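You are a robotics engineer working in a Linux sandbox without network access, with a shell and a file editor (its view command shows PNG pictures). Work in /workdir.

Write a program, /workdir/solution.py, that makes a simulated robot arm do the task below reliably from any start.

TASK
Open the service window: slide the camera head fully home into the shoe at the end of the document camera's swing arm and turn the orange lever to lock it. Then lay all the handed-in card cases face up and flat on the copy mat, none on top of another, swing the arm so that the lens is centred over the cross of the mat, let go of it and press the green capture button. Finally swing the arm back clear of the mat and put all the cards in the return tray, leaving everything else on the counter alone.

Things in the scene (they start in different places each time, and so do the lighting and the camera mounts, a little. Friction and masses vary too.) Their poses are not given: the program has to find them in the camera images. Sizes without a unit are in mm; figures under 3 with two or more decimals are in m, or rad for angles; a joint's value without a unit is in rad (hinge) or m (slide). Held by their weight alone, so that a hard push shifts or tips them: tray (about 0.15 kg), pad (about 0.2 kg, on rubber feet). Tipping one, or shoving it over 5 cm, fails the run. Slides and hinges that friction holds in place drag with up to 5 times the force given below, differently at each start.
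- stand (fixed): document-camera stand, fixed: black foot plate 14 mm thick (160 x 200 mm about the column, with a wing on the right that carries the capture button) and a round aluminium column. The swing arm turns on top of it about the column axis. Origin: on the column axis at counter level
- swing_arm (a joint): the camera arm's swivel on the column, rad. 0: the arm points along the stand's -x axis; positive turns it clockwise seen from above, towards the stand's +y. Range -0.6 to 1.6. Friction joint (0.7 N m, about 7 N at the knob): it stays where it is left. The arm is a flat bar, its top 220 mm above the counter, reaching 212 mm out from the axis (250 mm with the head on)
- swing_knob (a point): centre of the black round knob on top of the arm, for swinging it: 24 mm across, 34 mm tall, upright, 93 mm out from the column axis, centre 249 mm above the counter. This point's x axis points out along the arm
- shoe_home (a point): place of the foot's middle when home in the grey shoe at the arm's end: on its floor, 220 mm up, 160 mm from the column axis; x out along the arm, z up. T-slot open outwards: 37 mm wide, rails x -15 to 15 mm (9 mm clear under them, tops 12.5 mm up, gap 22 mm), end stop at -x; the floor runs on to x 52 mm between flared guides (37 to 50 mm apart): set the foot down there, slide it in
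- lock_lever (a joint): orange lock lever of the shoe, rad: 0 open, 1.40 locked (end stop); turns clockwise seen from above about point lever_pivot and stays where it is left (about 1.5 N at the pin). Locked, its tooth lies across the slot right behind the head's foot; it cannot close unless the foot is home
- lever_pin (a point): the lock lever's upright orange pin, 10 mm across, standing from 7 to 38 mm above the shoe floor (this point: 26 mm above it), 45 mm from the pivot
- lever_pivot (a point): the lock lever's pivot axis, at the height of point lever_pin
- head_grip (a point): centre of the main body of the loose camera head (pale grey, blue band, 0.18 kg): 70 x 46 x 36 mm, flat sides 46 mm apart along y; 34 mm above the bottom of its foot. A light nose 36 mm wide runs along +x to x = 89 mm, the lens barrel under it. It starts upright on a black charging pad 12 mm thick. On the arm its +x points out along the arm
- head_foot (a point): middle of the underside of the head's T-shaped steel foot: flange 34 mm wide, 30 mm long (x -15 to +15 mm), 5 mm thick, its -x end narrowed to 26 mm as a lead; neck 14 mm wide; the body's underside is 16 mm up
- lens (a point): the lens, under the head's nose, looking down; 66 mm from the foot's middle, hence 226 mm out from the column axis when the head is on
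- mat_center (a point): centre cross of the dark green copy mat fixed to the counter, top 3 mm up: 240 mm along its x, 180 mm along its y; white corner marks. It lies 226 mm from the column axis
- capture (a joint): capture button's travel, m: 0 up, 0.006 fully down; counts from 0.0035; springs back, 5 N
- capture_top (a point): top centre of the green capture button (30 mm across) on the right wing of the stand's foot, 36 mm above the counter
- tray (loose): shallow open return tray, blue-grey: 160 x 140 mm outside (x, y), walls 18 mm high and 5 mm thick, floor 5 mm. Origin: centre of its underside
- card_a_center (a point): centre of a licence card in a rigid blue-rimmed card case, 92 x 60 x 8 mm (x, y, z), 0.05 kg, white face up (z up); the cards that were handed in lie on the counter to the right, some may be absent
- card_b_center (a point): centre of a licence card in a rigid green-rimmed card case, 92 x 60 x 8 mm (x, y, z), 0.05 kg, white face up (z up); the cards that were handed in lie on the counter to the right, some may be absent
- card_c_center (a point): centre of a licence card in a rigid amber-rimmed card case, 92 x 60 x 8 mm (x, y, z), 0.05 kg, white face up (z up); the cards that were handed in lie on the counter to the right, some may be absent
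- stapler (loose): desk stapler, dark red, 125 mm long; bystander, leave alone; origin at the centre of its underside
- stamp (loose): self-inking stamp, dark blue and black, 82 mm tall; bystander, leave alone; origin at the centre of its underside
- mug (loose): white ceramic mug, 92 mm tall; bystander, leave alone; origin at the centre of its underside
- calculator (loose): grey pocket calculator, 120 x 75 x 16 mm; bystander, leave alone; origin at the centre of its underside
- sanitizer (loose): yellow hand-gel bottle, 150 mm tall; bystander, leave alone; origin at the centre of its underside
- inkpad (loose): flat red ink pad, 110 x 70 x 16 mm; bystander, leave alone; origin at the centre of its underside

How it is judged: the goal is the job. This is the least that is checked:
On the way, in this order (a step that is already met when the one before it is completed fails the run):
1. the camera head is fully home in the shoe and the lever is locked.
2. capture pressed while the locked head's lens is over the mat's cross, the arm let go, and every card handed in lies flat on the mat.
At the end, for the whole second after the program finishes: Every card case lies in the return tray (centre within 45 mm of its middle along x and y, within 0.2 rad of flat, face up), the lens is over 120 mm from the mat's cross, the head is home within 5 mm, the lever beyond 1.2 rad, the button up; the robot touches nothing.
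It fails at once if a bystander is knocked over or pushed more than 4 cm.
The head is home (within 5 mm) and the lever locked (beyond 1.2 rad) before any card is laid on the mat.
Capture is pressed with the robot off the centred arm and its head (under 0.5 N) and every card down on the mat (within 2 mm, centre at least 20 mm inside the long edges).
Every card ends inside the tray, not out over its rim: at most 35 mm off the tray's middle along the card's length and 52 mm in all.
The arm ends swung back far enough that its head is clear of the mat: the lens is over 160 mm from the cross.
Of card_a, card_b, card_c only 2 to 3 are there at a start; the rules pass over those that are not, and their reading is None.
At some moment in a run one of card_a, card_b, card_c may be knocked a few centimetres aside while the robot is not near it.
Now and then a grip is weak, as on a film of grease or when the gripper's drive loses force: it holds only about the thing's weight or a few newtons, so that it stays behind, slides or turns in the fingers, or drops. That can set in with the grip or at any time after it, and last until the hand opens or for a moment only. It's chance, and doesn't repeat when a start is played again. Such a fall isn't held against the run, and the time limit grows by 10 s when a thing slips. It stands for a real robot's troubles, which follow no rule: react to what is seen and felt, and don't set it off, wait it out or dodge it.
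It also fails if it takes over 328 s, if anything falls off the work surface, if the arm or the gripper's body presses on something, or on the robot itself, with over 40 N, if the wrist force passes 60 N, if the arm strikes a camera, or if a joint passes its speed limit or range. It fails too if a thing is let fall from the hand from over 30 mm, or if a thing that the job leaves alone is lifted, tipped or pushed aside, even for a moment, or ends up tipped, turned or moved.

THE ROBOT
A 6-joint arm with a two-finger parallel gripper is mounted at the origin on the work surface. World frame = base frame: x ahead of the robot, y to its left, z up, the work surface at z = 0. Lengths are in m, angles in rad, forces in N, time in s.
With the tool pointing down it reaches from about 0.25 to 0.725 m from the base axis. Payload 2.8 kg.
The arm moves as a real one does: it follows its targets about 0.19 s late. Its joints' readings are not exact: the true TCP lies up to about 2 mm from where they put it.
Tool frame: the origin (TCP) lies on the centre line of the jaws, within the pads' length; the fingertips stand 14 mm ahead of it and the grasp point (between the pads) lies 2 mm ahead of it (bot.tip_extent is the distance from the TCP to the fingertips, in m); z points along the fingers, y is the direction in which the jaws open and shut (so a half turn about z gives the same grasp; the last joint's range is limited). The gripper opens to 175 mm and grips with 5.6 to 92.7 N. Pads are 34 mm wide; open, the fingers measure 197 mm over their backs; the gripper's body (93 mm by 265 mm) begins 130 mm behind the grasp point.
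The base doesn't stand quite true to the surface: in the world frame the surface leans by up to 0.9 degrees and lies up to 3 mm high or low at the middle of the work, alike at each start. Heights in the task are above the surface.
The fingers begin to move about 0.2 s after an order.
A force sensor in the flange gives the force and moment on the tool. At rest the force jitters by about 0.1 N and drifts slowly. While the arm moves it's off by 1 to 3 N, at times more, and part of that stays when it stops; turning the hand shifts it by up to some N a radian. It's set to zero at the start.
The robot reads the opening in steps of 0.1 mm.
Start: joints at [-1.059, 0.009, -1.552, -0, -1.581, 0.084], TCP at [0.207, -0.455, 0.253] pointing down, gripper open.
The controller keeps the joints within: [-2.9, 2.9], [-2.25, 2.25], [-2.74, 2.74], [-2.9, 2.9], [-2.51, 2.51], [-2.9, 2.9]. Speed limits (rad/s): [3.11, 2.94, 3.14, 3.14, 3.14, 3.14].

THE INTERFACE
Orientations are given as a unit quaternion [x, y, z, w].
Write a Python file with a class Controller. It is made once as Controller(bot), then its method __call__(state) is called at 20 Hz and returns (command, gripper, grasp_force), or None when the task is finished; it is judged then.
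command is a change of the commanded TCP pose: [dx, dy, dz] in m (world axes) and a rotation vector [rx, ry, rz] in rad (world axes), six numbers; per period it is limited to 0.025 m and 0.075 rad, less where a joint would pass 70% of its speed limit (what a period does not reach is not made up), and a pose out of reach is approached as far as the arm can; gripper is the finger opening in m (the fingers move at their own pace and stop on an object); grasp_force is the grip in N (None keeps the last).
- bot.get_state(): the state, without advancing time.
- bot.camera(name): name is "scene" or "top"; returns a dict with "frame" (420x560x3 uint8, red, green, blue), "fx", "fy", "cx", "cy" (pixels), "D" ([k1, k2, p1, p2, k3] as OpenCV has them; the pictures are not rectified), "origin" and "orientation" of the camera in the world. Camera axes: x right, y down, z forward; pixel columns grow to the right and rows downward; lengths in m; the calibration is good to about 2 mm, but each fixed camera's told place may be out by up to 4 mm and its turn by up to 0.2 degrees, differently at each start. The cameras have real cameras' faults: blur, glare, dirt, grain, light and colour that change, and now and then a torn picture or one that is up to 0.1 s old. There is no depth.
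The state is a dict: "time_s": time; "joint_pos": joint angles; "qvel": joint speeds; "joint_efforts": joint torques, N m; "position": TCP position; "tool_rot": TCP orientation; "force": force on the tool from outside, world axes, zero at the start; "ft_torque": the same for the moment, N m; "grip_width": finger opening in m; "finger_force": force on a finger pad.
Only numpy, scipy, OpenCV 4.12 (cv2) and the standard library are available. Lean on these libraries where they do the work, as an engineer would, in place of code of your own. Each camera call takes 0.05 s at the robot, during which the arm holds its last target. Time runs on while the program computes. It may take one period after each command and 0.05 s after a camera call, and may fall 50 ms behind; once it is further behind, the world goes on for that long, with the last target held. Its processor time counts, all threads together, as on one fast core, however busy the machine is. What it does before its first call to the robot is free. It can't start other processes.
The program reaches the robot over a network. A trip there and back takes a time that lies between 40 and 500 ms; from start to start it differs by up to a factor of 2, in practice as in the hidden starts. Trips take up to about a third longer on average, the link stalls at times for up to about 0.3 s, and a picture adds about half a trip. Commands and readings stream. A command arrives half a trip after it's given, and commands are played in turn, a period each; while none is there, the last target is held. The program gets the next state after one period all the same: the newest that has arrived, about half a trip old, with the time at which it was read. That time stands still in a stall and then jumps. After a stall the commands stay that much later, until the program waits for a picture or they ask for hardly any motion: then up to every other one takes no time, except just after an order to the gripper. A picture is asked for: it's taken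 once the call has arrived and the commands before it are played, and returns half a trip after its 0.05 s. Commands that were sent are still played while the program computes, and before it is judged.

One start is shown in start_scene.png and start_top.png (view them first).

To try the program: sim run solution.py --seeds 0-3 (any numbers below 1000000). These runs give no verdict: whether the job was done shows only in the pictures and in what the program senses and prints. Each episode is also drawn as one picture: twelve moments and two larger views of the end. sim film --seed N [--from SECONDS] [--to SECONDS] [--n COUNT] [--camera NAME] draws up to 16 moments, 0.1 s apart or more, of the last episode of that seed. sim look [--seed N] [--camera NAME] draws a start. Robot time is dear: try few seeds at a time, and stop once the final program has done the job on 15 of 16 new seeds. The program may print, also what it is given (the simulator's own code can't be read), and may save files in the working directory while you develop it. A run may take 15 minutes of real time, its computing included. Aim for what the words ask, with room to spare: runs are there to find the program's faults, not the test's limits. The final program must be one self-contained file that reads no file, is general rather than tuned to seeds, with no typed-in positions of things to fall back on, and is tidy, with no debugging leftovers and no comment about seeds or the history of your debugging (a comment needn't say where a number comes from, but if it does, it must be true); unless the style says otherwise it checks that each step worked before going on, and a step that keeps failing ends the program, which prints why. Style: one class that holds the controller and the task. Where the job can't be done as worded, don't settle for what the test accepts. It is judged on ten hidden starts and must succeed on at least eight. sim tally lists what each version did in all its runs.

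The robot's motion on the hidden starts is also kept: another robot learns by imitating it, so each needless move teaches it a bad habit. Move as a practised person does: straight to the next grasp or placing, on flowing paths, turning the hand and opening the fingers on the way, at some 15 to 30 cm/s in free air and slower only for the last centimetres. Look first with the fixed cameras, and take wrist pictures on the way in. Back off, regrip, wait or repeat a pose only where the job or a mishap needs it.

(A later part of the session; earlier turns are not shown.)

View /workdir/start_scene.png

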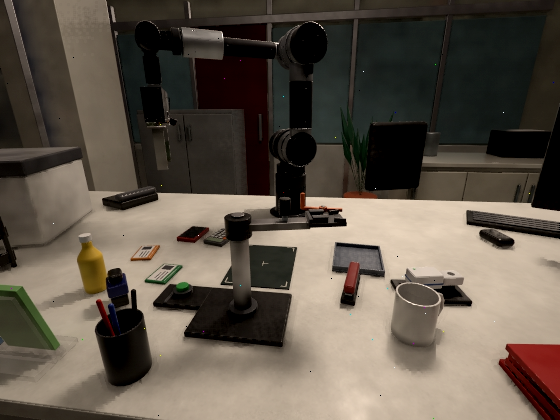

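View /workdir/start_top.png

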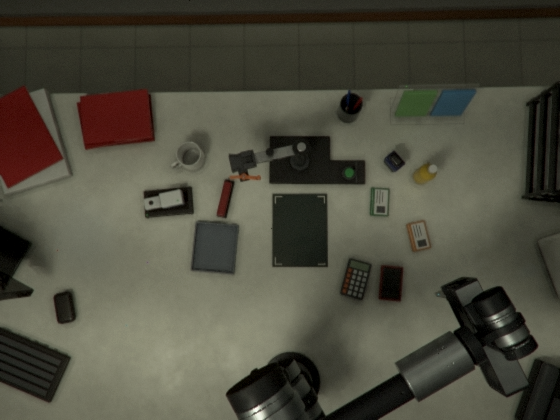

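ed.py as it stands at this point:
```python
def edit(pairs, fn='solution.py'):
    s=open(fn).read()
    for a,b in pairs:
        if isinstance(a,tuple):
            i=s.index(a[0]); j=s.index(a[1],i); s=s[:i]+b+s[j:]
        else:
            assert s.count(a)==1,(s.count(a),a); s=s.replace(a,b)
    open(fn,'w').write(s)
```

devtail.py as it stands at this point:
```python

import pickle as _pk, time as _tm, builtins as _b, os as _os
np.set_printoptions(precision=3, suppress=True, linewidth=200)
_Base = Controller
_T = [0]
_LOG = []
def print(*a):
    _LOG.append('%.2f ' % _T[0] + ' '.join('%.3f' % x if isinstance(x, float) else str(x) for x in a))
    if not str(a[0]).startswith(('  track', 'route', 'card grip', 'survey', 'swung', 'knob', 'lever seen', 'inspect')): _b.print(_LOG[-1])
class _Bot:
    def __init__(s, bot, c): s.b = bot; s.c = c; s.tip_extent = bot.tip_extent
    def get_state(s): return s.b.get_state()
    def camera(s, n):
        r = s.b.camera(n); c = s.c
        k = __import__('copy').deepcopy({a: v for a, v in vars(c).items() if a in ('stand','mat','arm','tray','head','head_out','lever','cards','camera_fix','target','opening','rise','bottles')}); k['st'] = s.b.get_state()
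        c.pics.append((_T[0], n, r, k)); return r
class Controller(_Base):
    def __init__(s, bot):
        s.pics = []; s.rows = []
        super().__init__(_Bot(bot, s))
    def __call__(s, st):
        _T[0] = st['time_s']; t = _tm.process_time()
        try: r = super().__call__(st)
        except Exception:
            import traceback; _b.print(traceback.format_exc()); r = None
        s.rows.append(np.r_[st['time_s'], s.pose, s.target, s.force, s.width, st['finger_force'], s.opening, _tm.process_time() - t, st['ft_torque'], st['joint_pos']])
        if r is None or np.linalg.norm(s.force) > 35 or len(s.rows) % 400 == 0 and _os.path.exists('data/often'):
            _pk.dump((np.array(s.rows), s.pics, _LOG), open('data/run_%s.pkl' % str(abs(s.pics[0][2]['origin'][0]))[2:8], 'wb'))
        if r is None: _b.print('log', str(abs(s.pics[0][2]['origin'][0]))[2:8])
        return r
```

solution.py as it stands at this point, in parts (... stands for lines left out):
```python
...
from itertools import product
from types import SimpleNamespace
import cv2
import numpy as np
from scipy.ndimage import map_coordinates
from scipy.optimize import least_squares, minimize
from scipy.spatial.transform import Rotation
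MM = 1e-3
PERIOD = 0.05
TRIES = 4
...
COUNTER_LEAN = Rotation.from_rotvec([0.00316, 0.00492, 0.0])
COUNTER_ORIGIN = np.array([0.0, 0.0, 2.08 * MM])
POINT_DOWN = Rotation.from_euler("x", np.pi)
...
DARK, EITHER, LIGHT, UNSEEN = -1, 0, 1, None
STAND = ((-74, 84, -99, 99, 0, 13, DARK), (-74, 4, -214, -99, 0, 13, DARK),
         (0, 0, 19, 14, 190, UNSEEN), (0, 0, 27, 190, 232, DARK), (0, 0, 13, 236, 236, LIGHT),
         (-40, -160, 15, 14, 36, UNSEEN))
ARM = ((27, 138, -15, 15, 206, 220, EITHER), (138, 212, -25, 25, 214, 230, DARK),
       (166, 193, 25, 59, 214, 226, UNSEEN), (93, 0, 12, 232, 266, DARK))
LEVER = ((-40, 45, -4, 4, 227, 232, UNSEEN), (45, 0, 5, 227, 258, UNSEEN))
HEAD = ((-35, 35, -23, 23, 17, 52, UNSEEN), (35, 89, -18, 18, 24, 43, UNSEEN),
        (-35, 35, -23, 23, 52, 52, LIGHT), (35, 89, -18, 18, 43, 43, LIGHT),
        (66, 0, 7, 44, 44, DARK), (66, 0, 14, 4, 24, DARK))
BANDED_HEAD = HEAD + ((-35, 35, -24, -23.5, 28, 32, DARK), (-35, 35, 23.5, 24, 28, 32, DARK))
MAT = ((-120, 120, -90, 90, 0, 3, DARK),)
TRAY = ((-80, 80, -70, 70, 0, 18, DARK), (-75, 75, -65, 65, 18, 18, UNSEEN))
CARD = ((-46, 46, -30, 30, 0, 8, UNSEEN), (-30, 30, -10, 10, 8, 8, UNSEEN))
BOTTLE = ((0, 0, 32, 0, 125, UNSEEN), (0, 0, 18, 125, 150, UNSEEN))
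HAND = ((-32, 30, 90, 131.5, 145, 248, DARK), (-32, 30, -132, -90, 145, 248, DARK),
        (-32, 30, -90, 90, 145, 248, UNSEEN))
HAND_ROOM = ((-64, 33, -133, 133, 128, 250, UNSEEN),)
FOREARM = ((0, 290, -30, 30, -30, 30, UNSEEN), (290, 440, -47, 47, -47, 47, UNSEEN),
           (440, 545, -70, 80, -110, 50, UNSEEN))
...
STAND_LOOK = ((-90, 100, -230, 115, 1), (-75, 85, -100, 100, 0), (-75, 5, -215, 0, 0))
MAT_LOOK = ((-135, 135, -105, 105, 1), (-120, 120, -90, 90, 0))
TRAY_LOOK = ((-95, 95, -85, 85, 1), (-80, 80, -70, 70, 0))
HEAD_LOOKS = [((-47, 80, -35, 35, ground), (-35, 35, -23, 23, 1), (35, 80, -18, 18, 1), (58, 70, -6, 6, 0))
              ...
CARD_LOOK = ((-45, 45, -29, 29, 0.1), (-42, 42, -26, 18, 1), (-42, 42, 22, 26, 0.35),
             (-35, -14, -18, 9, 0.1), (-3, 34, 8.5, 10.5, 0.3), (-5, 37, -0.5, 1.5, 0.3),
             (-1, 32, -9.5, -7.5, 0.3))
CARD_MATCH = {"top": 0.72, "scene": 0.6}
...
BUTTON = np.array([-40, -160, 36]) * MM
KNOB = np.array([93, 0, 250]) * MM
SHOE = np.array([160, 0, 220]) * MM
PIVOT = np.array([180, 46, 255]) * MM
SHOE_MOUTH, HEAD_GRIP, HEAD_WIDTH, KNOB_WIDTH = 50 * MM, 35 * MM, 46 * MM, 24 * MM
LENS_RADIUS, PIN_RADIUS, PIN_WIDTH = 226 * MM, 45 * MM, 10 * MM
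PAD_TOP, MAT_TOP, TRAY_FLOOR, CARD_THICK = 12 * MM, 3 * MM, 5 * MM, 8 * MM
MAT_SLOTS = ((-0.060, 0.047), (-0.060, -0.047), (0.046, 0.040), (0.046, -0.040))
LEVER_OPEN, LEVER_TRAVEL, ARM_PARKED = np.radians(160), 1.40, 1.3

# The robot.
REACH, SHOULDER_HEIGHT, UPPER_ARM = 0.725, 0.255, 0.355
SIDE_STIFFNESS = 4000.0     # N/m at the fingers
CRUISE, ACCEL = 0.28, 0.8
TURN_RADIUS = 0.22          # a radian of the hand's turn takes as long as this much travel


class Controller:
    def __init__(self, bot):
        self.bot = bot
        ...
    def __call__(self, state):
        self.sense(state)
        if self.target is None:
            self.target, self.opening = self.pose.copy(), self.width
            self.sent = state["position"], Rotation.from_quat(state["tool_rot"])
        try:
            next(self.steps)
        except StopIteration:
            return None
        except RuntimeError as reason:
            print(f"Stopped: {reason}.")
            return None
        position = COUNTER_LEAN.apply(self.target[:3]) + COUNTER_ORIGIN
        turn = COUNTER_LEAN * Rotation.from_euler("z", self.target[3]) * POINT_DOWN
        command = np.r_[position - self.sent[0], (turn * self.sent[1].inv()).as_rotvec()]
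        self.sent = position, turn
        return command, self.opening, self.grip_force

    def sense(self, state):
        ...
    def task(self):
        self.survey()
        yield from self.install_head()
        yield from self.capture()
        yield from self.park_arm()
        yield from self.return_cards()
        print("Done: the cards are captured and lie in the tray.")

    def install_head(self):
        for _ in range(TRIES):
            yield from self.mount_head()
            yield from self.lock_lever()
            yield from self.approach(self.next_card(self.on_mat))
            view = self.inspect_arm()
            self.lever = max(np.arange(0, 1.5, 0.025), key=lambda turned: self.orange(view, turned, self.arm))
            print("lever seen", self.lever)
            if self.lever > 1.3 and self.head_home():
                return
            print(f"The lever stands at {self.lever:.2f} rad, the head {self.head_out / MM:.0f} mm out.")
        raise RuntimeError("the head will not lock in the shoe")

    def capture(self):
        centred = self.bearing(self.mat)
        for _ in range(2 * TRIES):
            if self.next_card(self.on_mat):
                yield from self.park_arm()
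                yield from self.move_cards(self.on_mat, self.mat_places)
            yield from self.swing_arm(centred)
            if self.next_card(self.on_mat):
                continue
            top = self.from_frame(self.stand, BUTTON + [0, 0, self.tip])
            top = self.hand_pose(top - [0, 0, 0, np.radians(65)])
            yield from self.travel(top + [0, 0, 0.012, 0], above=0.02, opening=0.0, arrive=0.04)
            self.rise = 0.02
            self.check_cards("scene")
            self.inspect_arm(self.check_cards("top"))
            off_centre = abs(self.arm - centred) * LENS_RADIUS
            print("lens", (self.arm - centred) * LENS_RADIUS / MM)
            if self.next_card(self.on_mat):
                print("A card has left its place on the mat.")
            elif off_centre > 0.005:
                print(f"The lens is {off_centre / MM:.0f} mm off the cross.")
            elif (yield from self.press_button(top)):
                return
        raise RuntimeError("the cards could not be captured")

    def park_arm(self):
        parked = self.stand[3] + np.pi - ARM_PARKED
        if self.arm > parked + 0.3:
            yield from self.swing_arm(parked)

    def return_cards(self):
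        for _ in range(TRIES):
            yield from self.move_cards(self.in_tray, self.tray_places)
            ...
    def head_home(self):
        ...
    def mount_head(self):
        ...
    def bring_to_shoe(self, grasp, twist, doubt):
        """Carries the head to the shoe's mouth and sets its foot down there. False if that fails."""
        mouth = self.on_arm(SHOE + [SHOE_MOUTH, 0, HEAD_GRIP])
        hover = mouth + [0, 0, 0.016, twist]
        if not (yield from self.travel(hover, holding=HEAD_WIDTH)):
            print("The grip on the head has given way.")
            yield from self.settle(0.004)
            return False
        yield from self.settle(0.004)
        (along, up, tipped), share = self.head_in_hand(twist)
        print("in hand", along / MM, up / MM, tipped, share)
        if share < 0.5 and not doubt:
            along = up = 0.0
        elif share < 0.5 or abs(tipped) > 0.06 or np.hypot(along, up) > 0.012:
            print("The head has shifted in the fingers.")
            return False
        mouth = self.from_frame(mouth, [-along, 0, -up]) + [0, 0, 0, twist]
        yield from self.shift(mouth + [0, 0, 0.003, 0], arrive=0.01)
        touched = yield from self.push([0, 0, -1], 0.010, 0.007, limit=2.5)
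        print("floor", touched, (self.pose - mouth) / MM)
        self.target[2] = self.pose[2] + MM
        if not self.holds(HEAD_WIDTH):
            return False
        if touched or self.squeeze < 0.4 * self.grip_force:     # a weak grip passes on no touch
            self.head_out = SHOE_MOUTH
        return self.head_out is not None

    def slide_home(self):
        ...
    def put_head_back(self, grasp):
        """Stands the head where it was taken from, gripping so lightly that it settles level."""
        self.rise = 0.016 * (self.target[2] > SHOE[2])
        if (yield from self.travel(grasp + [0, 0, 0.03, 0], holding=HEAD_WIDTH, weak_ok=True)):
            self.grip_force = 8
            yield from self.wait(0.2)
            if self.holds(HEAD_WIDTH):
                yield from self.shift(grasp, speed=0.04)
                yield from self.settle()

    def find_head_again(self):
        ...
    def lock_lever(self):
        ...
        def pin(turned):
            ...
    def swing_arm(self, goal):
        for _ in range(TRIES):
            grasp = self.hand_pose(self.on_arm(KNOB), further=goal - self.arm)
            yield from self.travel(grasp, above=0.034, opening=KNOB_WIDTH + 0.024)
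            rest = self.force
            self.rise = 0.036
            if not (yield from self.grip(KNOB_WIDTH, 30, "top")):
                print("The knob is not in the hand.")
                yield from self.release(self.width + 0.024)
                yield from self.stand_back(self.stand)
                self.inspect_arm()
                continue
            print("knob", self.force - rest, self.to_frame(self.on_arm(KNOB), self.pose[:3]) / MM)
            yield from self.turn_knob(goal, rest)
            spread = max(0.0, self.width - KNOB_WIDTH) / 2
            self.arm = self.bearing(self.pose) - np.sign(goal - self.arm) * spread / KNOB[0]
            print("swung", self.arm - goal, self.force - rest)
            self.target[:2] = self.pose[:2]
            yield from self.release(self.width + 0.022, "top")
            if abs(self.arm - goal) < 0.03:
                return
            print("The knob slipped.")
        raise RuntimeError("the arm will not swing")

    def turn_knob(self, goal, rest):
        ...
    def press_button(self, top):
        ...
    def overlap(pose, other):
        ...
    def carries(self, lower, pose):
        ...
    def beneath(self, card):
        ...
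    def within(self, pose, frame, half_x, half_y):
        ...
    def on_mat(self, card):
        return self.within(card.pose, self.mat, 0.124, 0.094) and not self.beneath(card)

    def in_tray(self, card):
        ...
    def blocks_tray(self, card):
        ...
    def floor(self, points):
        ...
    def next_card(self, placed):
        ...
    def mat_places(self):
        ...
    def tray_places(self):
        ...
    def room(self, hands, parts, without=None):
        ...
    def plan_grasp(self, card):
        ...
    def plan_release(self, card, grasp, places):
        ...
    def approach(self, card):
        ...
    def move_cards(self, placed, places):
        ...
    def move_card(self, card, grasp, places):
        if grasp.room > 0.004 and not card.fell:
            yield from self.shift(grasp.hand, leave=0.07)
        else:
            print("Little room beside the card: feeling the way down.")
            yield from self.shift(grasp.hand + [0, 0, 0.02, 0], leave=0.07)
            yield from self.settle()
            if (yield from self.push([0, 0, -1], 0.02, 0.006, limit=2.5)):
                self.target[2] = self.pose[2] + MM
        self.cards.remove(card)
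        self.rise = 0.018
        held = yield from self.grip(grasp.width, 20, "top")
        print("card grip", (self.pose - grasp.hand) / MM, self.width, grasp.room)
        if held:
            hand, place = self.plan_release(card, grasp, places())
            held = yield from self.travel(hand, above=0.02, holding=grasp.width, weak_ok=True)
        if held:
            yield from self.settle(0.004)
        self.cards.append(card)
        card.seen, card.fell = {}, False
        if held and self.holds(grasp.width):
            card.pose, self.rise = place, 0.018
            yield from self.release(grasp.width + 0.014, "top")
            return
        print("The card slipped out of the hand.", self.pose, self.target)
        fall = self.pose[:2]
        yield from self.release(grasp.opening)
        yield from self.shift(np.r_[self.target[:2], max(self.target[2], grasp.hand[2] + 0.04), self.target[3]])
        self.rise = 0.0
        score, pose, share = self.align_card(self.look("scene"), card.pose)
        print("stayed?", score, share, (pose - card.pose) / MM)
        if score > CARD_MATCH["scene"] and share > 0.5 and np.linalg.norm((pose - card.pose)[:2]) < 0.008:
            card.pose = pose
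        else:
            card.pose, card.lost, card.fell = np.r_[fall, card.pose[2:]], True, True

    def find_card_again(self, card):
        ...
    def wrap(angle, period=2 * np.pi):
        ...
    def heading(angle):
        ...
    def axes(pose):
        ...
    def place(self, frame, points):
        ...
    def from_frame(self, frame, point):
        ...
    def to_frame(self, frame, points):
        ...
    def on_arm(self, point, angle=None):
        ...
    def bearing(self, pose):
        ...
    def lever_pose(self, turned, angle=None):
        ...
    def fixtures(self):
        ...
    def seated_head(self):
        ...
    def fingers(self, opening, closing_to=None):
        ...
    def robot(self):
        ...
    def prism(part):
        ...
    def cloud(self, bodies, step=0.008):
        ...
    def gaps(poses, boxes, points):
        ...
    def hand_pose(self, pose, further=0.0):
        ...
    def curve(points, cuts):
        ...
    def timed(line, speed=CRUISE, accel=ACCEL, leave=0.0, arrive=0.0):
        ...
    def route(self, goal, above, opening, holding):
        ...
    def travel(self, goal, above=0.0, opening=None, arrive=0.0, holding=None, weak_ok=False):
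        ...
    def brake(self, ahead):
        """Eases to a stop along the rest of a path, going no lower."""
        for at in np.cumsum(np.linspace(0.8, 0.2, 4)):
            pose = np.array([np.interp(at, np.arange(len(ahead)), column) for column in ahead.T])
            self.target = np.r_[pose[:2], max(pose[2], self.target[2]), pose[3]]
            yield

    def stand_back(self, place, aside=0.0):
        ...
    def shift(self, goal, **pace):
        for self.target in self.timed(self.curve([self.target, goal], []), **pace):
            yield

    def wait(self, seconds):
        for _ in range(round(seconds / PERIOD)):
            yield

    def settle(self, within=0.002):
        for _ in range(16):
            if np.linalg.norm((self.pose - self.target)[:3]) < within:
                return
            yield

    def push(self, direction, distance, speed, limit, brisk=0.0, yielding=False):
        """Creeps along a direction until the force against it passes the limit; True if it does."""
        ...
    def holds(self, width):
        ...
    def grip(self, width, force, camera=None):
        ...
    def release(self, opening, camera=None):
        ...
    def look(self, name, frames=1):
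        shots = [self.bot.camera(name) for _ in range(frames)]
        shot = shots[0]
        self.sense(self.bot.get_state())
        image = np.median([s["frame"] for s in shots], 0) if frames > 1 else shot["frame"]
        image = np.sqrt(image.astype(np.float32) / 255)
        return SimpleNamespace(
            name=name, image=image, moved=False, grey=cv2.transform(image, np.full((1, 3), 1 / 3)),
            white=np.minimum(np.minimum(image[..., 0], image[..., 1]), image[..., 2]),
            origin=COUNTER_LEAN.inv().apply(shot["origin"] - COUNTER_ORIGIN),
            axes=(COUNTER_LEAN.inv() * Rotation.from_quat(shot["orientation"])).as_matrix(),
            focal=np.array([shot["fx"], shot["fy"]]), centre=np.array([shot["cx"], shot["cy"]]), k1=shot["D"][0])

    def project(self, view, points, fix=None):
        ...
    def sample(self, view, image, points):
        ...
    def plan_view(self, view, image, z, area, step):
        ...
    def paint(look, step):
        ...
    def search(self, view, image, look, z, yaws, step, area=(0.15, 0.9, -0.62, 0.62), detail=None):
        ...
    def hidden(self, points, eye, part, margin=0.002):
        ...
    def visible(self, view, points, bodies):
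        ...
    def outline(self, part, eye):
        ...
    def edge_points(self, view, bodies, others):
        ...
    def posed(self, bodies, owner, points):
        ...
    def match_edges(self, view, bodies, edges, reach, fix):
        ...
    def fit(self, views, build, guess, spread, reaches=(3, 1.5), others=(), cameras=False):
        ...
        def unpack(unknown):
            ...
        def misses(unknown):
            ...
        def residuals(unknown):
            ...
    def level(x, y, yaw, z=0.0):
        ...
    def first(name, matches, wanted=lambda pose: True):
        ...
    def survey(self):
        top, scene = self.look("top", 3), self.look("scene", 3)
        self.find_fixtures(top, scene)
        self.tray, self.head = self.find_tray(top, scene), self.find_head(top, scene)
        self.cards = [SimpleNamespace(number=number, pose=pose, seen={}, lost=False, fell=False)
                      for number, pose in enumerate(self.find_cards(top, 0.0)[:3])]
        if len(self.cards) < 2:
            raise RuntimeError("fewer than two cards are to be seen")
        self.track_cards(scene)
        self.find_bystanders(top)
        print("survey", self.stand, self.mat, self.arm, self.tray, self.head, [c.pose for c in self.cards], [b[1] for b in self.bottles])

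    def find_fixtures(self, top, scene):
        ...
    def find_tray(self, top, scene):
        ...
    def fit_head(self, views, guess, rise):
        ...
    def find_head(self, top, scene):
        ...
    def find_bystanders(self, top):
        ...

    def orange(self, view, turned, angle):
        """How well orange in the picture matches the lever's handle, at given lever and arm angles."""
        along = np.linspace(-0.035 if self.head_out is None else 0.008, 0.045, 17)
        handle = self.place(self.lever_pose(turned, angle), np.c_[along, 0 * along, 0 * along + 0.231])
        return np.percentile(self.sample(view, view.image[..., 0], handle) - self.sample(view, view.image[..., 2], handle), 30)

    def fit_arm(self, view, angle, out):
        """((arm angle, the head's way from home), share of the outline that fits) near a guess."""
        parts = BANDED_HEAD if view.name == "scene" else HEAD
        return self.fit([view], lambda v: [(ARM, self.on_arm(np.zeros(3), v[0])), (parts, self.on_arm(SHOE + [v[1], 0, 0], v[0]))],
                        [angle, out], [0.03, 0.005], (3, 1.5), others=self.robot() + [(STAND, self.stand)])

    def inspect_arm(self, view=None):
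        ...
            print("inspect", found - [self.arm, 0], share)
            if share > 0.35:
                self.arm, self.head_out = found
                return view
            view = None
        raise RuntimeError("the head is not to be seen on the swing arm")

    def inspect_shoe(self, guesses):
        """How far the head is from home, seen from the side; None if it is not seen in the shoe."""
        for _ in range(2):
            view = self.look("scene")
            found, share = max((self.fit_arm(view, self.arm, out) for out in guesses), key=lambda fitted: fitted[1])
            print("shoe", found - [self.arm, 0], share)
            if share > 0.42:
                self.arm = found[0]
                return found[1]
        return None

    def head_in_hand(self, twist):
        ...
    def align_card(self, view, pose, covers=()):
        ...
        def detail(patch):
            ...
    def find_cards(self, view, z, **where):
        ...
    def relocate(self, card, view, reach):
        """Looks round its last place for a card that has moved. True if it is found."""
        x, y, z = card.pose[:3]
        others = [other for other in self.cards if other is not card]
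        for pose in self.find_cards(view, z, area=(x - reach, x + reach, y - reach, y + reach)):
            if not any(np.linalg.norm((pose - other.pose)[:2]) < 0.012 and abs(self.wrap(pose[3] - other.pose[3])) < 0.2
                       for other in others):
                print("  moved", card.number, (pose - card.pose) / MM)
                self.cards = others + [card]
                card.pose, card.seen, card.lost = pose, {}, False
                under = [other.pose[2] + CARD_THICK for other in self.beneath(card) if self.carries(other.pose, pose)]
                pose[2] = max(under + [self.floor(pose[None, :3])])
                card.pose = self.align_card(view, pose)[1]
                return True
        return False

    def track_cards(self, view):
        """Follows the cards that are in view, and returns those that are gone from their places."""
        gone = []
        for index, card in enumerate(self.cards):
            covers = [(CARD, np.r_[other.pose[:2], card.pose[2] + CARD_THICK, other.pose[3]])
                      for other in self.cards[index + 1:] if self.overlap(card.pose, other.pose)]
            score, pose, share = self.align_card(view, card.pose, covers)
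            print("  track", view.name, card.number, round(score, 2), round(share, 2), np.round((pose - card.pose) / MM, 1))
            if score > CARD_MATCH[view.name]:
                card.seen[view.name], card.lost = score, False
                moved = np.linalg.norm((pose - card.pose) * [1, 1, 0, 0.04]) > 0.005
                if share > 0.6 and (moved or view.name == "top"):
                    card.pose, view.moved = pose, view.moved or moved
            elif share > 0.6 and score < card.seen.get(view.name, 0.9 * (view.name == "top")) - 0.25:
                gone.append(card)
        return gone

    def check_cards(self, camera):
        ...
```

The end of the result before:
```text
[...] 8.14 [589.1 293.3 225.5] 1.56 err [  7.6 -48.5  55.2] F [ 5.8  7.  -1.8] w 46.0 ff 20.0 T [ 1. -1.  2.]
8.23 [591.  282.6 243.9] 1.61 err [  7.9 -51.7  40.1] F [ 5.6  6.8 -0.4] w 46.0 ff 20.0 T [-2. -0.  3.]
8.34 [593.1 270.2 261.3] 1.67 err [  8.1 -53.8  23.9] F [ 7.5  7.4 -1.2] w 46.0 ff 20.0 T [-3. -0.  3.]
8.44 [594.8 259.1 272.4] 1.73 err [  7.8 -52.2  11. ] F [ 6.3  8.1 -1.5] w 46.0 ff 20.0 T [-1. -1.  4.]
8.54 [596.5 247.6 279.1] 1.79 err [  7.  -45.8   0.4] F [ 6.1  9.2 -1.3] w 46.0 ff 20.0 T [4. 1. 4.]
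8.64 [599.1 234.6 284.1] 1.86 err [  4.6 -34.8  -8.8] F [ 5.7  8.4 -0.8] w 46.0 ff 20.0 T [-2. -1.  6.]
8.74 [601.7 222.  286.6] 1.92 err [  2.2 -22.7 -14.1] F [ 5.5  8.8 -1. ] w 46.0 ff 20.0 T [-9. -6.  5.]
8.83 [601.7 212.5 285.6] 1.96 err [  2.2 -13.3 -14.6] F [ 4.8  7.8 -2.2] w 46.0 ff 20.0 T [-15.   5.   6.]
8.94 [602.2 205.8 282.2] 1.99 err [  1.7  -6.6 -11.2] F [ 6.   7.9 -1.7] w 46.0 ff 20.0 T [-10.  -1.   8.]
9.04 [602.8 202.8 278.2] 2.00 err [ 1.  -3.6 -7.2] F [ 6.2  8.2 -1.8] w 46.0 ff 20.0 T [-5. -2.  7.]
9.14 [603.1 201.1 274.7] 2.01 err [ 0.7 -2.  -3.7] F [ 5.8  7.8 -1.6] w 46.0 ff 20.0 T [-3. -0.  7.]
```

```bash
cd /workdir; python3 - <<'E'
from ed import edit
edit([
("MAT_SLOTS = ((-0.060, 0.047), (-0.060, -0.047), (0.046, 0.040), (0.046, -0.040))","MAT_SLOTS = ((-0.058, 0.045), (0.048, 0.042), (-0.058, -0.045), (0.048, -0.042))"),
("""        position = COUNTER_LEAN.apply(self.target[:3]) + COUNTER_ORIGIN
""","""        step = COUNTER_LEAN.apply(self.target[:3]) + COUNTER_ORIGIN - self.sent[0]
        step *= min(1, LONGEST_STEP / (np.linalg.norm(step) + 1e-9))
"""),
("np.r_[position - self.sent[0], (turn","np.r_[step, (turn"),
("self.sent = position, turn","self.sent = self.sent[0] + step, turn"),
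("CRUISE, ACCEL = 0.28, 0.8","CRUISE, ACCEL, LONGEST_STEP = 0.28, 0.8, 0.02"),
("        yield from self.capture()\n        yield from self.park_arm()\n","        yield from self.capture()\n"),
(("    def capture(","    def park_arm("),'''    def capture(self):
        """Lays out the cards, captures them under the centred lens and swings the arm back."""
        centred = self.bearing(self.mat)
        button = self.hand_pose(self.from_frame(self.stand, BUTTON + [0, 0, self.tip]) + [0, 0, 0, BUTTON_YAW])
        for _ in range(2 * TRIES):
            if self.next_card(self.on_mat):
                yield from self.park_arm()
                yield from self.move_cards(self.on_mat, self.mat_places)
            if abs(self.arm - centred) * LENS_RADIUS > LENS_TOLERANCE:
                yield from self.swing_arm(centred)
            if not self.next_card(self.on_mat):
                yield from self.travel(button + [0, 0, 0.012, 0], above=0.02, opening=0.0, arrive=0.04)
                self.rise = 0.02
                self.inspect_arm([self.check_cards("scene"), self.check_cards("top")])
                print("lens", (self.arm - centred) * LENS_RADIUS / MM)
            if self.next_card(self.on_mat):
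                print("A card has left its place on the mat.")
            elif abs(self.arm - centred) * LENS_RADIUS > LENS_TOLERANCE:
                print("The lens is off the cross.")
            elif (yield from self.press_button(button)):
                seen = self.check_cards("scene").cards + self.check_cards("top").cards
                yield from self.park_arm()
                if all(card.number in seen or self.on_mat(card) for card in self.cards):
                    return
                print("A card may have been off the mat at the capture.")
        raise RuntimeError("the cards could not be captured")

'''),
("LEVER_OPEN, LEVER_TRAVEL, ARM_PARKED = np.radians(160), 1.40, 1.3","LEVER_OPEN, LEVER_TRAVEL, ARM_PARKED = np.radians(160), 1.40, 1.3\nBUTTON_YAW = np.radians(-65)    # fits the hand's body between the column and the locked lever\nLENS_TOLERANCE = 5 * MM"),
("moved=False,","moved=False, cards=[],"),
("""            view = self.inspect_arm()
""","""            view = self.inspect_arm([self.look("top")])
"""),
("                self.inspect_arm()\n                continue","                self.inspect_arm([self.look(\"top\")])\n                continue"),
(("    def fit_arm(","    def inspect_shoe("),'''    def fit_arm(self, views, angle, out):
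        """((arm angle, the head's way from home), share of the outline that fits) near a guess."""
        return self.fit(views, lambda v: [(ARM, self.on_arm(np.zeros(3), v[0])), (HEAD, self.on_arm(SHOE + [v[1], 0, 0], v[0]))],
                        [angle, out], [0.03, 0.005], others=self.robot() + [(STAND, self.stand)])

    def inspect_arm(self, views):
        """Measures the arm's angle and the head's seat, and returns the last view used."""
        for _ in range(2):
            found, share = self.fit_arm(views, self.arm, self.head_out)
            if share < 0.45:
                found, share = max((self.fit_arm(views, self.arm + turn, self.head_out) for turn in np.arange(-0.24, 0.25, 0.06)),
                                   key=lambda fitted: fitted[1])
            print("inspect", found - [self.arm, 0], share)
            if share > 0.33:
                self.arm, self.head_out = found
                return views[-1]
            views = [self.look("top", 3)]
        raise RuntimeError("the head is not to be seen on the swing arm")

'''),
("self.fit_arm(view, self.arm, out)","self.fit_arm([view], self.arm, out)"),
("""        (66, 0, 7, 44, 44, DARK), (66, 0, 14, 4, 24, DARK))
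BANDED_HEAD = HEAD + ((-35, 35, -24, -23.5, 28, 32, DARK), (-35, 35, 23.5, 24, 28, 32, DARK))""","""        (66, 0, 7, 44, 44, DARK), (66, 0, 14, 4, 24, DARK))
BANDED_HEAD = HEAD + ((-35, 35, -24, -23.5, 28, 32, DARK), (-35, 35, 23.5, 24, 28, 32, DARK))"""),
("""                card.seen[view.name], card.lost = score, False
""","""                card.lost = False
                card.seen.add(view.name)
                view.cards += [card.number] * self.on_mat(card)
"""),
("""            elif share > 0.6 and score < card.seen.get(view.name, 0.9 * (view.name == "top")) - 0.25:
""","""            elif share >= 0.3 and score < CARD_MATCH[view.name] - 0.18 and (
                    view.name == "top" or view.name in card.seen or self.on_mat(card)):
"""),
("seen={}, lost","seen=set(), lost"),
("card.seen, card.fell = {}, False","card.seen, card.fell = set(), False"),
("card.pose, card.seen, card.lost = pose, {}, False","card.pose, card.seen, card.lost = pose, set(), False"),
("return self.within(card.pose, self.mat, 0.124, 0.094) and not self.beneath(card)","return not card.lost and self.within(card.pose, self.mat, 0.124, 0.094) and not self.beneath(card)"),
("""        \"\"\"Eases to a stop along the rest of a path, going no lower.\"\"\"
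""","""        \"\"\"Eases to a stop along the rest of a path, no lower than a little above where the hand is.\"\"\"
        self.target = np.r_[self.target[:2], max(self.target[2], self.pose[2] + 0.008), self.target[3]]
"""),
("grasp + [0, 0, 0.03, 0], holding","grasp + [0, 0, 0.032, 0], holding"),
("""        if held:
            yield from self.settle(0.004)
        self.cards.append(card)""","""        if held:
            yield from self.settle(0.004, holding=grasp.width)
        self.cards.append(card)"""),
("""        yield from self.release(grasp.opening)
        yield from self.shift(np.r_[self.target[:2], max(self.target[2], grasp.hand[2] + 0.04), self.target[3]])
""","""        self.opening = grasp.opening
        self.target = np.r_[self.target[:2], max(self.target[2], self.pose[2] + 0.008), self.target[3]]
        yield from self.shift(np.r_[self.target[:2], max(self.target[2], grasp.hand[2] + 0.04), self.target[3]])
        yield from self.settle(0.01)
"""),
("""    def settle(self, within=0.002):
        for _ in range(16):
            if np.linalg.norm((self.pose - self.target)[:3]) < within:""","""    def settle(self, within=0.002, holding=None):
        for _ in range(16):
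            if np.linalg.norm((self.pose - self.target)[:3]) < within or holding and not self.holds(holding):"""),
])
E
cat > faults.py <<'E'

_Dev = Controller
class Controller(_Dev):
    """Injects faults: FAULTS is a set of names."""
    def __init__(s, bot):
        super().__init__(bot); s.done = set(); s.fake = None; s.z0 = None; s.where = ''
    def __call__(s, st):
        st = dict(st)
        if s.fake == 'stay':
            if st['position'][2] < s.z0 + .031 and s.opening < .04: st['grip_width'] = .046; st['finger_force'] = 2.
            else: s.fake = None
        r = super().__call__(st)
        if r is None: return r
        c, g, f = r
        held = abs(st['grip_width'] - .046) < .002 and g == 0
        if 'stay' in FAULTS - s.done and held and st['finger_force'] > 15:
            s.done.add('stay'); s.fake = 'stay'; s.z0 = st['position'][2]; print('FAULT stay')
        if s.fake == 'stay' and g == 0: g = .049
        if 'drop' in FAULTS - s.done and held and st['position'][2] > DROP_Z:
            s.done.add('drop'); s.until = st['time_s'] + .2; print('FAULT drop')
        if 'carddrop' in FAULTS - s.done and g == 0 and abs(st['grip_width'] - .06) < .002 and st['position'][1] > .10 and s.target[2] > .04:
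            s.done.add('carddrop'); s.until = st['time_s'] + .15; print('FAULT carddrop')
        if st['time_s'] < getattr(s, 'until', 0): g = st['grip_width'] + .003
        if 'knob' in FAULTS - s.done and g == 0 and f == 30 and st['position'][2] > .24:
            f = 5.6 
            if st['grip_width'] < .026: s.k = 1
        if getattr(s, 'k', 0) and g > 0: s.done.add('knob')
        return c, g, f
    def turn_knob(s, goal, rest):
        if 'lens' in FAULTS - s.done and goal > 2.6 and ('knob' not in FAULTS or 'knob' in s.done):
            s.done.add('lens'); s.stand = s.stand + [0, .004, 0, 0]; print('FAULT lens')
            yield from super().turn_knob(goal, rest); s.back = True
        else: yield from super().turn_knob(goal, rest)
    def release(s, *a):
        if getattr(s, 'back', False): s.stand = s.stand - [0, .004, 0, 0]; s.back = False
        yield from super().release(*a)
    def slide_home(s):
        if 'short' in FAULTS - s.done:
            s.done.add('short'); print('FAULT short'); p = s.push
            s.push = lambda d, dist, *a, **k: p(d, dist - .028, *a, **{**k, 'brisk': .02})
            yield from super().slide_home(); del s.push
        else: yield from super().slide_home()
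E
cat > runf.sh <<'E'
#!/bin/bash
(cat solution.py devtail.py faults.py; echo "FAULTS=set('$2'.split(',')); DROP_Z=${3:-0.1}") > devf.py
sim run devf.py --seeds $1
E
chmod +x runf.sh; sed -i "s/, 'swung', 'knob', 'lever seen', 'inspect')/)/" devtail.py; ./runf.sh 2 stay,short,knob,lens
```

```text
seed 2: stopped at 7.87 s: the force at the wrist passed 60 N (7.87 s, 0.43 s of it while the program computed)
  peaks (forces smoothed over 0.04 s; joint_speed as a share of its limit): {'wrist_N': 60.09, 'joint_speed': 0.22}
  printed:
    0.00 head [0.591 0.387 0.012 1.662] 0.599
    6.35 FAULT stay
    6.80 The grip on the head has given way.
seed 2 drawn, picture: /workdir/pics/film_33_2.png
1 run
```

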